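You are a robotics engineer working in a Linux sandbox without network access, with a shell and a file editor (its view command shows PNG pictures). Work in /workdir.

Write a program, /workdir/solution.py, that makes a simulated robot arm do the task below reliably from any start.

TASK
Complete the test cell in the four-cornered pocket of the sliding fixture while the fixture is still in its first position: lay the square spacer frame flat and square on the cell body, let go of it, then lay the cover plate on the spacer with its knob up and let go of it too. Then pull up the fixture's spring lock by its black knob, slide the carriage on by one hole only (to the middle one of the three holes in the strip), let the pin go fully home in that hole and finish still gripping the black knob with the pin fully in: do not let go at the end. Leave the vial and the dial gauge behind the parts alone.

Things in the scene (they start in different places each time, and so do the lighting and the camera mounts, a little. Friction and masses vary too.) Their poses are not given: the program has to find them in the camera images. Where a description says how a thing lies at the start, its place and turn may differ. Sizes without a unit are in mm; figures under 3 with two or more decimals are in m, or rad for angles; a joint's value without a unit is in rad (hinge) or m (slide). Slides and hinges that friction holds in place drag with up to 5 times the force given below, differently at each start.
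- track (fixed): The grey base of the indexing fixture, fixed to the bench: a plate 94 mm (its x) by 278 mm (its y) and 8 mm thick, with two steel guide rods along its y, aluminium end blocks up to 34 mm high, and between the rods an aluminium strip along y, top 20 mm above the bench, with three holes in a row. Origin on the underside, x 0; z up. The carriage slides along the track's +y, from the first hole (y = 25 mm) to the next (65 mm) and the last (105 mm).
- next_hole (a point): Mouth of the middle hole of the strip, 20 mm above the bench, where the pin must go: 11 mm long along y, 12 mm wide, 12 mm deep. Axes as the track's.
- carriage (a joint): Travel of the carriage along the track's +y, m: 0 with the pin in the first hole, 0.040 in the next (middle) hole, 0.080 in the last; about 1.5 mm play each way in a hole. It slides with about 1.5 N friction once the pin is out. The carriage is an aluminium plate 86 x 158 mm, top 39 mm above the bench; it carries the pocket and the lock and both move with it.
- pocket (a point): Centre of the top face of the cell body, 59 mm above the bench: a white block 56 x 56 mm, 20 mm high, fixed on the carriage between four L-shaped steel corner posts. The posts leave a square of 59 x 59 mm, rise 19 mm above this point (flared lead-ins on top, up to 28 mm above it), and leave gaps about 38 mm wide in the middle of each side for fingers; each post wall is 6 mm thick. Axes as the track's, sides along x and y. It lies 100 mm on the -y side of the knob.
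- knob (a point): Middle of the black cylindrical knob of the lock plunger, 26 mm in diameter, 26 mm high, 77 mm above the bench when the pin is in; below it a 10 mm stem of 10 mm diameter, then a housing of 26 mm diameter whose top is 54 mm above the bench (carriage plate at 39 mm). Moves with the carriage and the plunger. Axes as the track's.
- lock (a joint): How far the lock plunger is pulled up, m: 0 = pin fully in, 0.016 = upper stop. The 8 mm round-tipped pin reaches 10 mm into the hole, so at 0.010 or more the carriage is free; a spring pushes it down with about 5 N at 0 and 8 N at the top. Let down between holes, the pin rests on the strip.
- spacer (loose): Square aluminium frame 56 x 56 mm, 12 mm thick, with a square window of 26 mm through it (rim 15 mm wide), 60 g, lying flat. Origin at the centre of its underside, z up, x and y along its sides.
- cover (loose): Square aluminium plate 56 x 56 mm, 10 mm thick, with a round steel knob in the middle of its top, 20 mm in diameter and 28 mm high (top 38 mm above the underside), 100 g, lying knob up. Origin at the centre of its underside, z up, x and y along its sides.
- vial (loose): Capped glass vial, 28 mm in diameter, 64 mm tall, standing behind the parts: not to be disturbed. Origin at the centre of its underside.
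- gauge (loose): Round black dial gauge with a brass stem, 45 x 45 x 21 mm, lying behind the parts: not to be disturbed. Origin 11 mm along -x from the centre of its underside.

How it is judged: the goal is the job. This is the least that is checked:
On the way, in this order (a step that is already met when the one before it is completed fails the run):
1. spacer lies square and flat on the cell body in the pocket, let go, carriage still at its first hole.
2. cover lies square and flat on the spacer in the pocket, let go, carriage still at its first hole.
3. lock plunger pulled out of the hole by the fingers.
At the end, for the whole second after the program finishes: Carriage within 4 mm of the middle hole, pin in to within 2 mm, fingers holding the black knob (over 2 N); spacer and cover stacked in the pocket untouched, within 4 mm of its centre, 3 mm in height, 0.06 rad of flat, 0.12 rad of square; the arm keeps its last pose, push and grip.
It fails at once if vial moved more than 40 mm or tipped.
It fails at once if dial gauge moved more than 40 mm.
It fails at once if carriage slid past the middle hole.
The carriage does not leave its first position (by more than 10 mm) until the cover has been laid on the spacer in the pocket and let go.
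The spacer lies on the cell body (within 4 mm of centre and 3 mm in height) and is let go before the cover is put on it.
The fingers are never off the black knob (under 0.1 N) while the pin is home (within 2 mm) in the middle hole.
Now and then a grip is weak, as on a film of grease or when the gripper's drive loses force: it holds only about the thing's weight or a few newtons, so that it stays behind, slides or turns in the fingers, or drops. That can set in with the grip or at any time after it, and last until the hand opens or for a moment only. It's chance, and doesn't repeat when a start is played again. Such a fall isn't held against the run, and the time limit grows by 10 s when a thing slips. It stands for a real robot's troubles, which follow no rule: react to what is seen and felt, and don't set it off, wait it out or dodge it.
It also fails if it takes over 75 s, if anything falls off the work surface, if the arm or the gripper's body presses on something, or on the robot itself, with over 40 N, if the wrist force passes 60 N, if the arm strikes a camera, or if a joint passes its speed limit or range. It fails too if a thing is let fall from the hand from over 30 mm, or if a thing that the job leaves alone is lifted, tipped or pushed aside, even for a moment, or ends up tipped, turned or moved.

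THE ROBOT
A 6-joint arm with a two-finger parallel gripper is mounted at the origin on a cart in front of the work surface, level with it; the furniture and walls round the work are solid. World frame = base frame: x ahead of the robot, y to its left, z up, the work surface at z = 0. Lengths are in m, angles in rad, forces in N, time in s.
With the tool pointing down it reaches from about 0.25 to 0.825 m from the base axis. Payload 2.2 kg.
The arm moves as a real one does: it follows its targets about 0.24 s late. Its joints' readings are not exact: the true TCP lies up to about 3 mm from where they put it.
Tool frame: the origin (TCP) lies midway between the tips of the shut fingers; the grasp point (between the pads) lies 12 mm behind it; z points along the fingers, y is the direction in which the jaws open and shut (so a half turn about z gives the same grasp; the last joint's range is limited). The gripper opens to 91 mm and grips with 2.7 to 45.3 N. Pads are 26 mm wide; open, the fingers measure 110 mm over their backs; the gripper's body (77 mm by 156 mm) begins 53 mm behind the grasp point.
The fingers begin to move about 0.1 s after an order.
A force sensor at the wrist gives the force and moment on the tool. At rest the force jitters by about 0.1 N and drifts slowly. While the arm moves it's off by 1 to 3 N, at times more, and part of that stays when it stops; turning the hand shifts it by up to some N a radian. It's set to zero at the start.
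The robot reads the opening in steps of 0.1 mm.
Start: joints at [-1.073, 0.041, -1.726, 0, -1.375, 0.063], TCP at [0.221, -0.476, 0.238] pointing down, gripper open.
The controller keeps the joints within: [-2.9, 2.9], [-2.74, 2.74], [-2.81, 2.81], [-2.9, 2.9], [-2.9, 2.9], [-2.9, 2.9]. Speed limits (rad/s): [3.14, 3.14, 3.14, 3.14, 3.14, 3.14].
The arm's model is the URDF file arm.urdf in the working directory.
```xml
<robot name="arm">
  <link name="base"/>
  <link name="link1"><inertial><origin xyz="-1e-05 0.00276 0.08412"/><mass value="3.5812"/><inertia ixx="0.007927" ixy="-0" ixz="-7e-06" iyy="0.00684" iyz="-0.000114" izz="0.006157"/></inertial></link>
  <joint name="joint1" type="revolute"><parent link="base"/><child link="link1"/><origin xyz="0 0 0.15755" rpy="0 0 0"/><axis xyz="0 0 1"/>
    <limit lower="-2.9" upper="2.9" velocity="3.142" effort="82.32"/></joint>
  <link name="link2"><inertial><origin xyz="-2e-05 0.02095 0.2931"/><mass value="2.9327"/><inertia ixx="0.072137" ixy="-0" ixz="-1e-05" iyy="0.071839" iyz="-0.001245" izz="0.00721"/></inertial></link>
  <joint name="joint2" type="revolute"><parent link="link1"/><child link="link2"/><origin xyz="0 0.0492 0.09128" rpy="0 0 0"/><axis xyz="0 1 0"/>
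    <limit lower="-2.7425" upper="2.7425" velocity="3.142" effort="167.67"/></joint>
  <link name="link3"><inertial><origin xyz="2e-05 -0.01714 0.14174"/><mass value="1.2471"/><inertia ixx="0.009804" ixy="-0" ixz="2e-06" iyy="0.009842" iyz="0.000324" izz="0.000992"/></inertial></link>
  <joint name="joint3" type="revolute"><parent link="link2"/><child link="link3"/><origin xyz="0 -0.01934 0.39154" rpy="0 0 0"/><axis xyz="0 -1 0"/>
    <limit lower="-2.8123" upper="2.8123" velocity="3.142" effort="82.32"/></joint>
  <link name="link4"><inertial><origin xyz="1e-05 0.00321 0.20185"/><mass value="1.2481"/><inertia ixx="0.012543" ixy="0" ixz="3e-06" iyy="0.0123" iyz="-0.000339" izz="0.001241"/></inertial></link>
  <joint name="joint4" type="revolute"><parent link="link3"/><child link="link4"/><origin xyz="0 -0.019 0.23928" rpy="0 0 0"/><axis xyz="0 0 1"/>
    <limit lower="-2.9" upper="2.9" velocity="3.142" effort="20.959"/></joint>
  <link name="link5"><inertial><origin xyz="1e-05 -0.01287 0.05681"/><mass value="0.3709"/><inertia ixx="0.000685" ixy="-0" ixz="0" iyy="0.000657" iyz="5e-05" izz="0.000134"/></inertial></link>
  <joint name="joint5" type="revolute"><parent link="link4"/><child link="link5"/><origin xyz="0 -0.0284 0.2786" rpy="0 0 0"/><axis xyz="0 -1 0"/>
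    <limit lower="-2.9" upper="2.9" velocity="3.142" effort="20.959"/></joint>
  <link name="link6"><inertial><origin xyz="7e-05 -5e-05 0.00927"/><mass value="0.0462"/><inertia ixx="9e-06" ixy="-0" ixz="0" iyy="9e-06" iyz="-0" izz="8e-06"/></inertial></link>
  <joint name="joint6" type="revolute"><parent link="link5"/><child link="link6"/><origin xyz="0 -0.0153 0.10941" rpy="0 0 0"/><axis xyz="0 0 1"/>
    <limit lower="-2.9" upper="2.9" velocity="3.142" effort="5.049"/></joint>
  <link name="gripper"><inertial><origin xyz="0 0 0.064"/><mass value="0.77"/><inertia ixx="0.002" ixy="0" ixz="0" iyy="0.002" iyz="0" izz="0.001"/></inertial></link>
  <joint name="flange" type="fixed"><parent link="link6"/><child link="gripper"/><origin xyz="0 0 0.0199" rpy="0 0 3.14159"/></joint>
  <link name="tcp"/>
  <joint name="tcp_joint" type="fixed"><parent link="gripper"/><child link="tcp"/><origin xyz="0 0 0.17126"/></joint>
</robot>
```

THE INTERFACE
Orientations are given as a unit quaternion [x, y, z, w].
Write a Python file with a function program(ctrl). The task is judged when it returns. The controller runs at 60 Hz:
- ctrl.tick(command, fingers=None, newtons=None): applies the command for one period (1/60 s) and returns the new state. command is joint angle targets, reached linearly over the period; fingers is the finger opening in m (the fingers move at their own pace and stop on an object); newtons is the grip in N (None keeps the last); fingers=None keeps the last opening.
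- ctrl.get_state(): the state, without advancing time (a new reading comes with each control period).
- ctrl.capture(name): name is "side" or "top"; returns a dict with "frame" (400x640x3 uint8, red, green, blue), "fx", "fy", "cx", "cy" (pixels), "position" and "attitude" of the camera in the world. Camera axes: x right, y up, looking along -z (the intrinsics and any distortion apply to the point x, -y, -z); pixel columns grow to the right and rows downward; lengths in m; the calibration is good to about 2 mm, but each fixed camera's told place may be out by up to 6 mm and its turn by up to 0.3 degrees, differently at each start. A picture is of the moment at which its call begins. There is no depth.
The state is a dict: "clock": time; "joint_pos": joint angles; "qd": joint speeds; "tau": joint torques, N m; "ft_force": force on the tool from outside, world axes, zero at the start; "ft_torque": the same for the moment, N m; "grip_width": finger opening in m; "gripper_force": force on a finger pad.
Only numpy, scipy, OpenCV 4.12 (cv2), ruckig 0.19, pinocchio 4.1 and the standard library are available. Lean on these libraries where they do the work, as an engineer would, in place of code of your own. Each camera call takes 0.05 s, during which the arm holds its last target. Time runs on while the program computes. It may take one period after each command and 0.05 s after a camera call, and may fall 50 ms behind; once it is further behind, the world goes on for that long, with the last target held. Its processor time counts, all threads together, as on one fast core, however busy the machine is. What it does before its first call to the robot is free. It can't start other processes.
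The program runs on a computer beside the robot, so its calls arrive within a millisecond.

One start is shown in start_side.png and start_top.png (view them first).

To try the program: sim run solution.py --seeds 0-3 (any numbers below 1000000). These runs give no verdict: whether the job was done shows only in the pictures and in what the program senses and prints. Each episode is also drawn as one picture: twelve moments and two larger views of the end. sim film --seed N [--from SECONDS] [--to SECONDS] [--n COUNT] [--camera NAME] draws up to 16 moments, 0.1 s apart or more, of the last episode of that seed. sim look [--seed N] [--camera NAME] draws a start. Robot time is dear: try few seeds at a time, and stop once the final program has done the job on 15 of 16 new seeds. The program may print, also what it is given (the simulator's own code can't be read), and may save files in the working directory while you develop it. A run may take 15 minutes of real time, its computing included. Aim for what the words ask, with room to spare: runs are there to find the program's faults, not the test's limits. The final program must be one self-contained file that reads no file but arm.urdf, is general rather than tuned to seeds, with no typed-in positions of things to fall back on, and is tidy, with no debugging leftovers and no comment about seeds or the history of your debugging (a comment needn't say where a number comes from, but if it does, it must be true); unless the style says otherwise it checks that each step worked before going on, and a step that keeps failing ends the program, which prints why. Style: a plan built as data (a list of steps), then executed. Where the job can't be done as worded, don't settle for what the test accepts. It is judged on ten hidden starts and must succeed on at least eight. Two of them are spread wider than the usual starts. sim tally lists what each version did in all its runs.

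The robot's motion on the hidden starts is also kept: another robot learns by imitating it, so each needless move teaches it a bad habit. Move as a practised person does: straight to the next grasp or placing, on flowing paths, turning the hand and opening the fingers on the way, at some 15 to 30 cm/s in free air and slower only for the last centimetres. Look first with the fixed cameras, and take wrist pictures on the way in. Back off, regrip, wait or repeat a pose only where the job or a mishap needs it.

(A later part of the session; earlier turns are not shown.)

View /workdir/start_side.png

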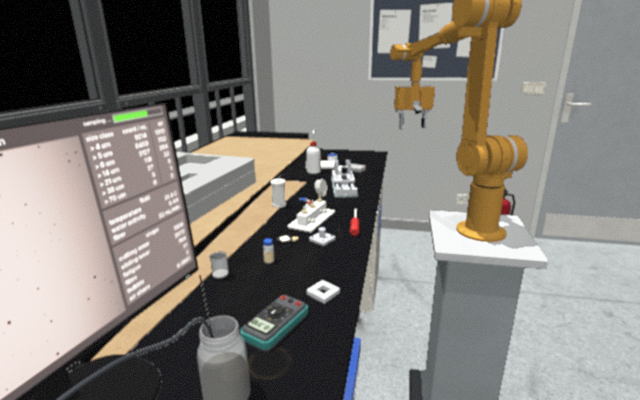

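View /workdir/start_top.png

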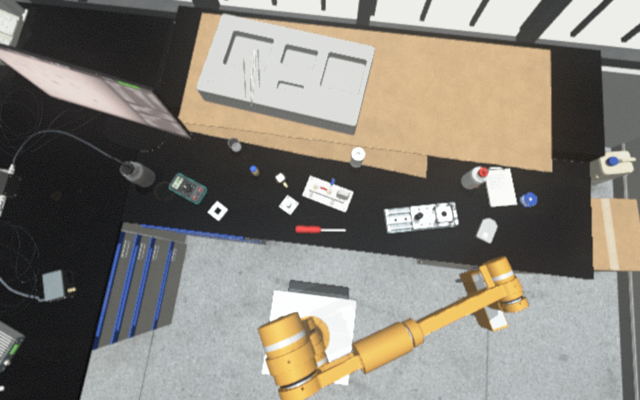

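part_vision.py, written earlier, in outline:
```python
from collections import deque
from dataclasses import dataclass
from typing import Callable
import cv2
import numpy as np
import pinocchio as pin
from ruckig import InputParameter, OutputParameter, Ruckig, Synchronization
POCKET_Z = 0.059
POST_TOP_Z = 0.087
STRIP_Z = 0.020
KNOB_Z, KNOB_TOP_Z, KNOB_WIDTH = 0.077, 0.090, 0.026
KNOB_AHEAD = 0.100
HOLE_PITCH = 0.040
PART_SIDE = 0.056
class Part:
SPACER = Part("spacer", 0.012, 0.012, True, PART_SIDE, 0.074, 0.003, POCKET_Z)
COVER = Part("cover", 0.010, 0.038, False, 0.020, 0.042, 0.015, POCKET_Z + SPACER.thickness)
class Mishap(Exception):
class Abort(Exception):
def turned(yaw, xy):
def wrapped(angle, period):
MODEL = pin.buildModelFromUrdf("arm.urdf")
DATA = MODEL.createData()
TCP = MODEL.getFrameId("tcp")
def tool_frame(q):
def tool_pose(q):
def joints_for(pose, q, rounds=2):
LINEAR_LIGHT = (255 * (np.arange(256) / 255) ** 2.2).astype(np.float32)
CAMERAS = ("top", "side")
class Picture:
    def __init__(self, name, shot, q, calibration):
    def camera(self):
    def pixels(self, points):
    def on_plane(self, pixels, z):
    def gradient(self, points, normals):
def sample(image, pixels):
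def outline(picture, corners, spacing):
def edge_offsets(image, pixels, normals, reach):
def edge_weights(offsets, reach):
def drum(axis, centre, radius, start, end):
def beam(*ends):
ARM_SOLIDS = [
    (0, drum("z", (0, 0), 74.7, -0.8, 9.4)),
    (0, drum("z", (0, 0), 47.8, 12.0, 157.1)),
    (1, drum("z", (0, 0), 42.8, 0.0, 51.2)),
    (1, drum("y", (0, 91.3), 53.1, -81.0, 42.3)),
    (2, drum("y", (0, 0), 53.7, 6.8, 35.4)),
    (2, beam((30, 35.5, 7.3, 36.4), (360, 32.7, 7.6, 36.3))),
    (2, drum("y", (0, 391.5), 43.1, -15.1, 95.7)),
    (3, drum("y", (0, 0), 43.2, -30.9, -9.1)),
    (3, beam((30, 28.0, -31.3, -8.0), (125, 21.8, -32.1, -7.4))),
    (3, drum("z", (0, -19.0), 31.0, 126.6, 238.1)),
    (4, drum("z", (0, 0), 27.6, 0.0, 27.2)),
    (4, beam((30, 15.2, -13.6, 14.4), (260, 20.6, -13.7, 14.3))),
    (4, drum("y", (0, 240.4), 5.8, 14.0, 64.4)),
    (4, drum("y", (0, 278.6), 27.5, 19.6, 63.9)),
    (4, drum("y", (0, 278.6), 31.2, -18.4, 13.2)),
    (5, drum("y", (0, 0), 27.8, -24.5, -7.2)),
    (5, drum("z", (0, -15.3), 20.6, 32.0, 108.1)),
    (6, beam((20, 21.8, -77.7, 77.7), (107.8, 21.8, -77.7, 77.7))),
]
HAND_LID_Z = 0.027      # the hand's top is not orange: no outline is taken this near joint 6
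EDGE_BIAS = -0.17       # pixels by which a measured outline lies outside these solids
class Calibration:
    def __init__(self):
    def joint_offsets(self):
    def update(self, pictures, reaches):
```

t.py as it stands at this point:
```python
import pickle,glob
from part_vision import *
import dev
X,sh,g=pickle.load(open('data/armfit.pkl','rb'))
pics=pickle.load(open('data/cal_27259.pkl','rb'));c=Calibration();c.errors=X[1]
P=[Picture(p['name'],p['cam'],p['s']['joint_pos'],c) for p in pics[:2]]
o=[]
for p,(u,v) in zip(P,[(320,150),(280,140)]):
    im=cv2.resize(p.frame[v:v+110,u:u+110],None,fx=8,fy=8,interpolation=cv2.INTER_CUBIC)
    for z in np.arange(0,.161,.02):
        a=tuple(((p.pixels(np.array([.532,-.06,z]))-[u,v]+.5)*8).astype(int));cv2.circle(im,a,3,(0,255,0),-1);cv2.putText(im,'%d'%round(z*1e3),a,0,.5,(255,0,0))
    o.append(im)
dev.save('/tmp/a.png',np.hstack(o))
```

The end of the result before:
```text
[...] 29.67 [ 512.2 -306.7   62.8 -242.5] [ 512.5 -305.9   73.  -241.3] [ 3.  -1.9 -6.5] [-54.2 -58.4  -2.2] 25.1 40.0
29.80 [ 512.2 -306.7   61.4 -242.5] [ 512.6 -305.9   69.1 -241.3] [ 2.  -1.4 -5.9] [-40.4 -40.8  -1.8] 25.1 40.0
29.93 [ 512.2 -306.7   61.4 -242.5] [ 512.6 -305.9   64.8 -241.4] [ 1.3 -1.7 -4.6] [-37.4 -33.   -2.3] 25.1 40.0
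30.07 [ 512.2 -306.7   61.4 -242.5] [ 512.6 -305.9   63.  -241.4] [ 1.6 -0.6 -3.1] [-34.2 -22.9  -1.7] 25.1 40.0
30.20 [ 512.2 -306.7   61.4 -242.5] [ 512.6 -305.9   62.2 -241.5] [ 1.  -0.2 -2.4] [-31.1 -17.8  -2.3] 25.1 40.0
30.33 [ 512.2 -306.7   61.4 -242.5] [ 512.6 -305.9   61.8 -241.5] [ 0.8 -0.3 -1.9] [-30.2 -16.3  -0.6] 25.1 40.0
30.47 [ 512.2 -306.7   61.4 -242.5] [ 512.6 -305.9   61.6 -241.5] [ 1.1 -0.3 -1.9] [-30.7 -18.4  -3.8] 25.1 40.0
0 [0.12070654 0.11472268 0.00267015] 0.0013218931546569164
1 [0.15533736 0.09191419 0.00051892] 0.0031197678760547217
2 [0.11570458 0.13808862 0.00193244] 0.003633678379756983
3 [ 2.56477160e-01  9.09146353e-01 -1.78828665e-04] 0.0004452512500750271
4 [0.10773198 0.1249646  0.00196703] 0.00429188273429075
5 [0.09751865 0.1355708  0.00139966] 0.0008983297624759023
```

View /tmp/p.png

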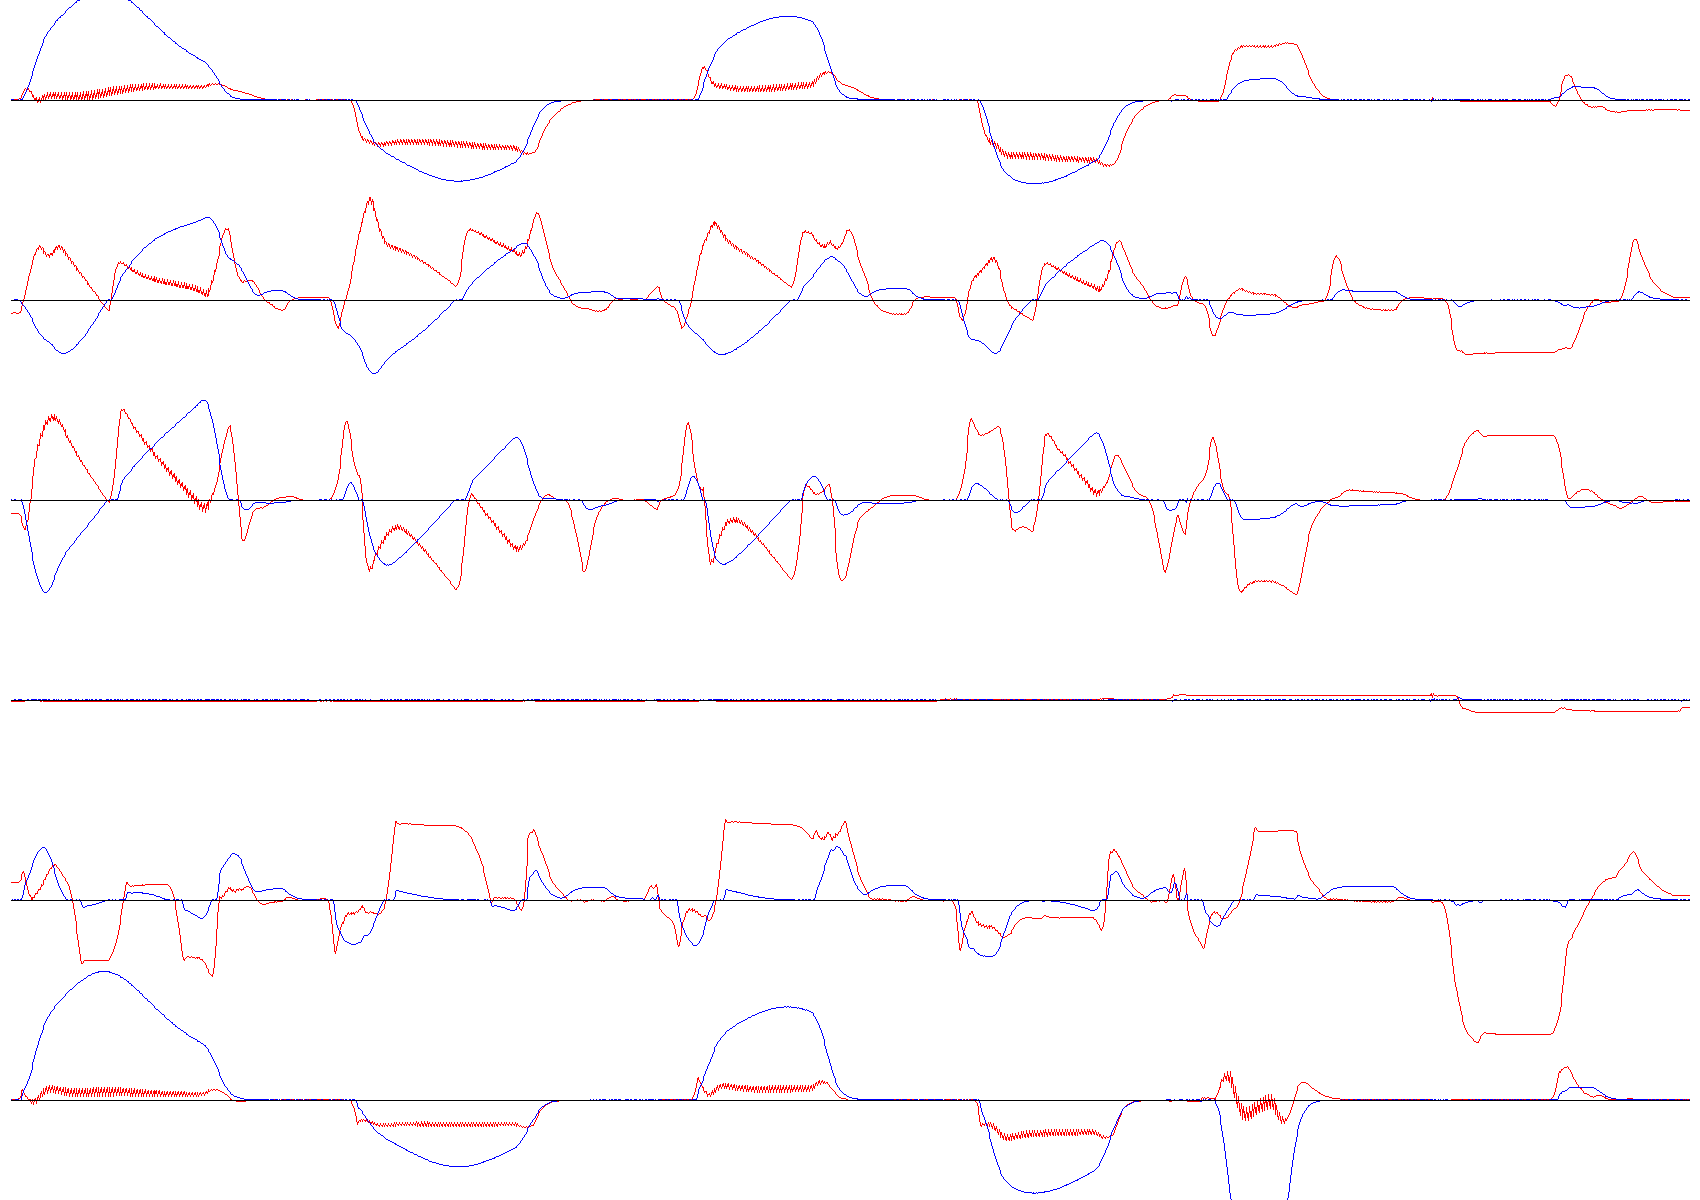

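```bash
cd /workdir; cat > t.py <<'E'
import pickle,numpy as np,cv2,pinocchio as pin
from part_vision import MODEL,DATA
log,pics=pickle.load(open('data/run_272818.pkl','rb'))
t=np.array([l[3]['clock'] for l in log]);C=np.array([l[0] for l in log]);g=lambda k:np.array([l[3][k] for l in log]);A=g('joint_pos');V=g('qd');T=g('tau')
from scipy.signal import lfilter,savgol_filter
Ac=savgol_filter(V,9,2,deriv=1,axis=0)*60
R=np.array([pin.rnea(MODEL,DATA,q,v,a).copy() for q,v,a in zip(A,V,Ac)]);Fr=T-R
def f(c,d,tau):
    c=np.interp(t-d,t,c);a=np.exp(-1/60/tau);return lfilter([1-a],[1,-a],c-c[0])+c[0]
im=np.full((1600,1700,3),255,np.uint8);m=(t>5.5)&(t<17)
for k,j in enumerate([0,1,2,4]):
    e=f(C[:,j],.11,.13)-A[:,j];print(j,np.percentile(Fr[m,j],[2,98]))
    for y,c in [(e*1.5e4,(0,0,255)),(V[:,j]*400,(255,0,0)),(np.gradient(C[:,j])*60*400,(255,200,0)),(Fr[:,j]/np.percentile(abs(Fr[m,j]),98)*150,(0,150,0)),(0*e,(0,0,0))]: cv2.polylines(im,[np.c_[(t-5.5)*150,400*k+200-y][m].astype(np.int32)],False,c)
cv2.imwrite('/tmp/p.png',im)
E
python3 t.py
```

View /tmp/p.png

```text
0 [-5.12247417  5.25845894]
1 [-15.62024771  12.30349528]
2 [-9.73250033  9.2534817 ]
4 [-1.68498597  1.77918527]
```

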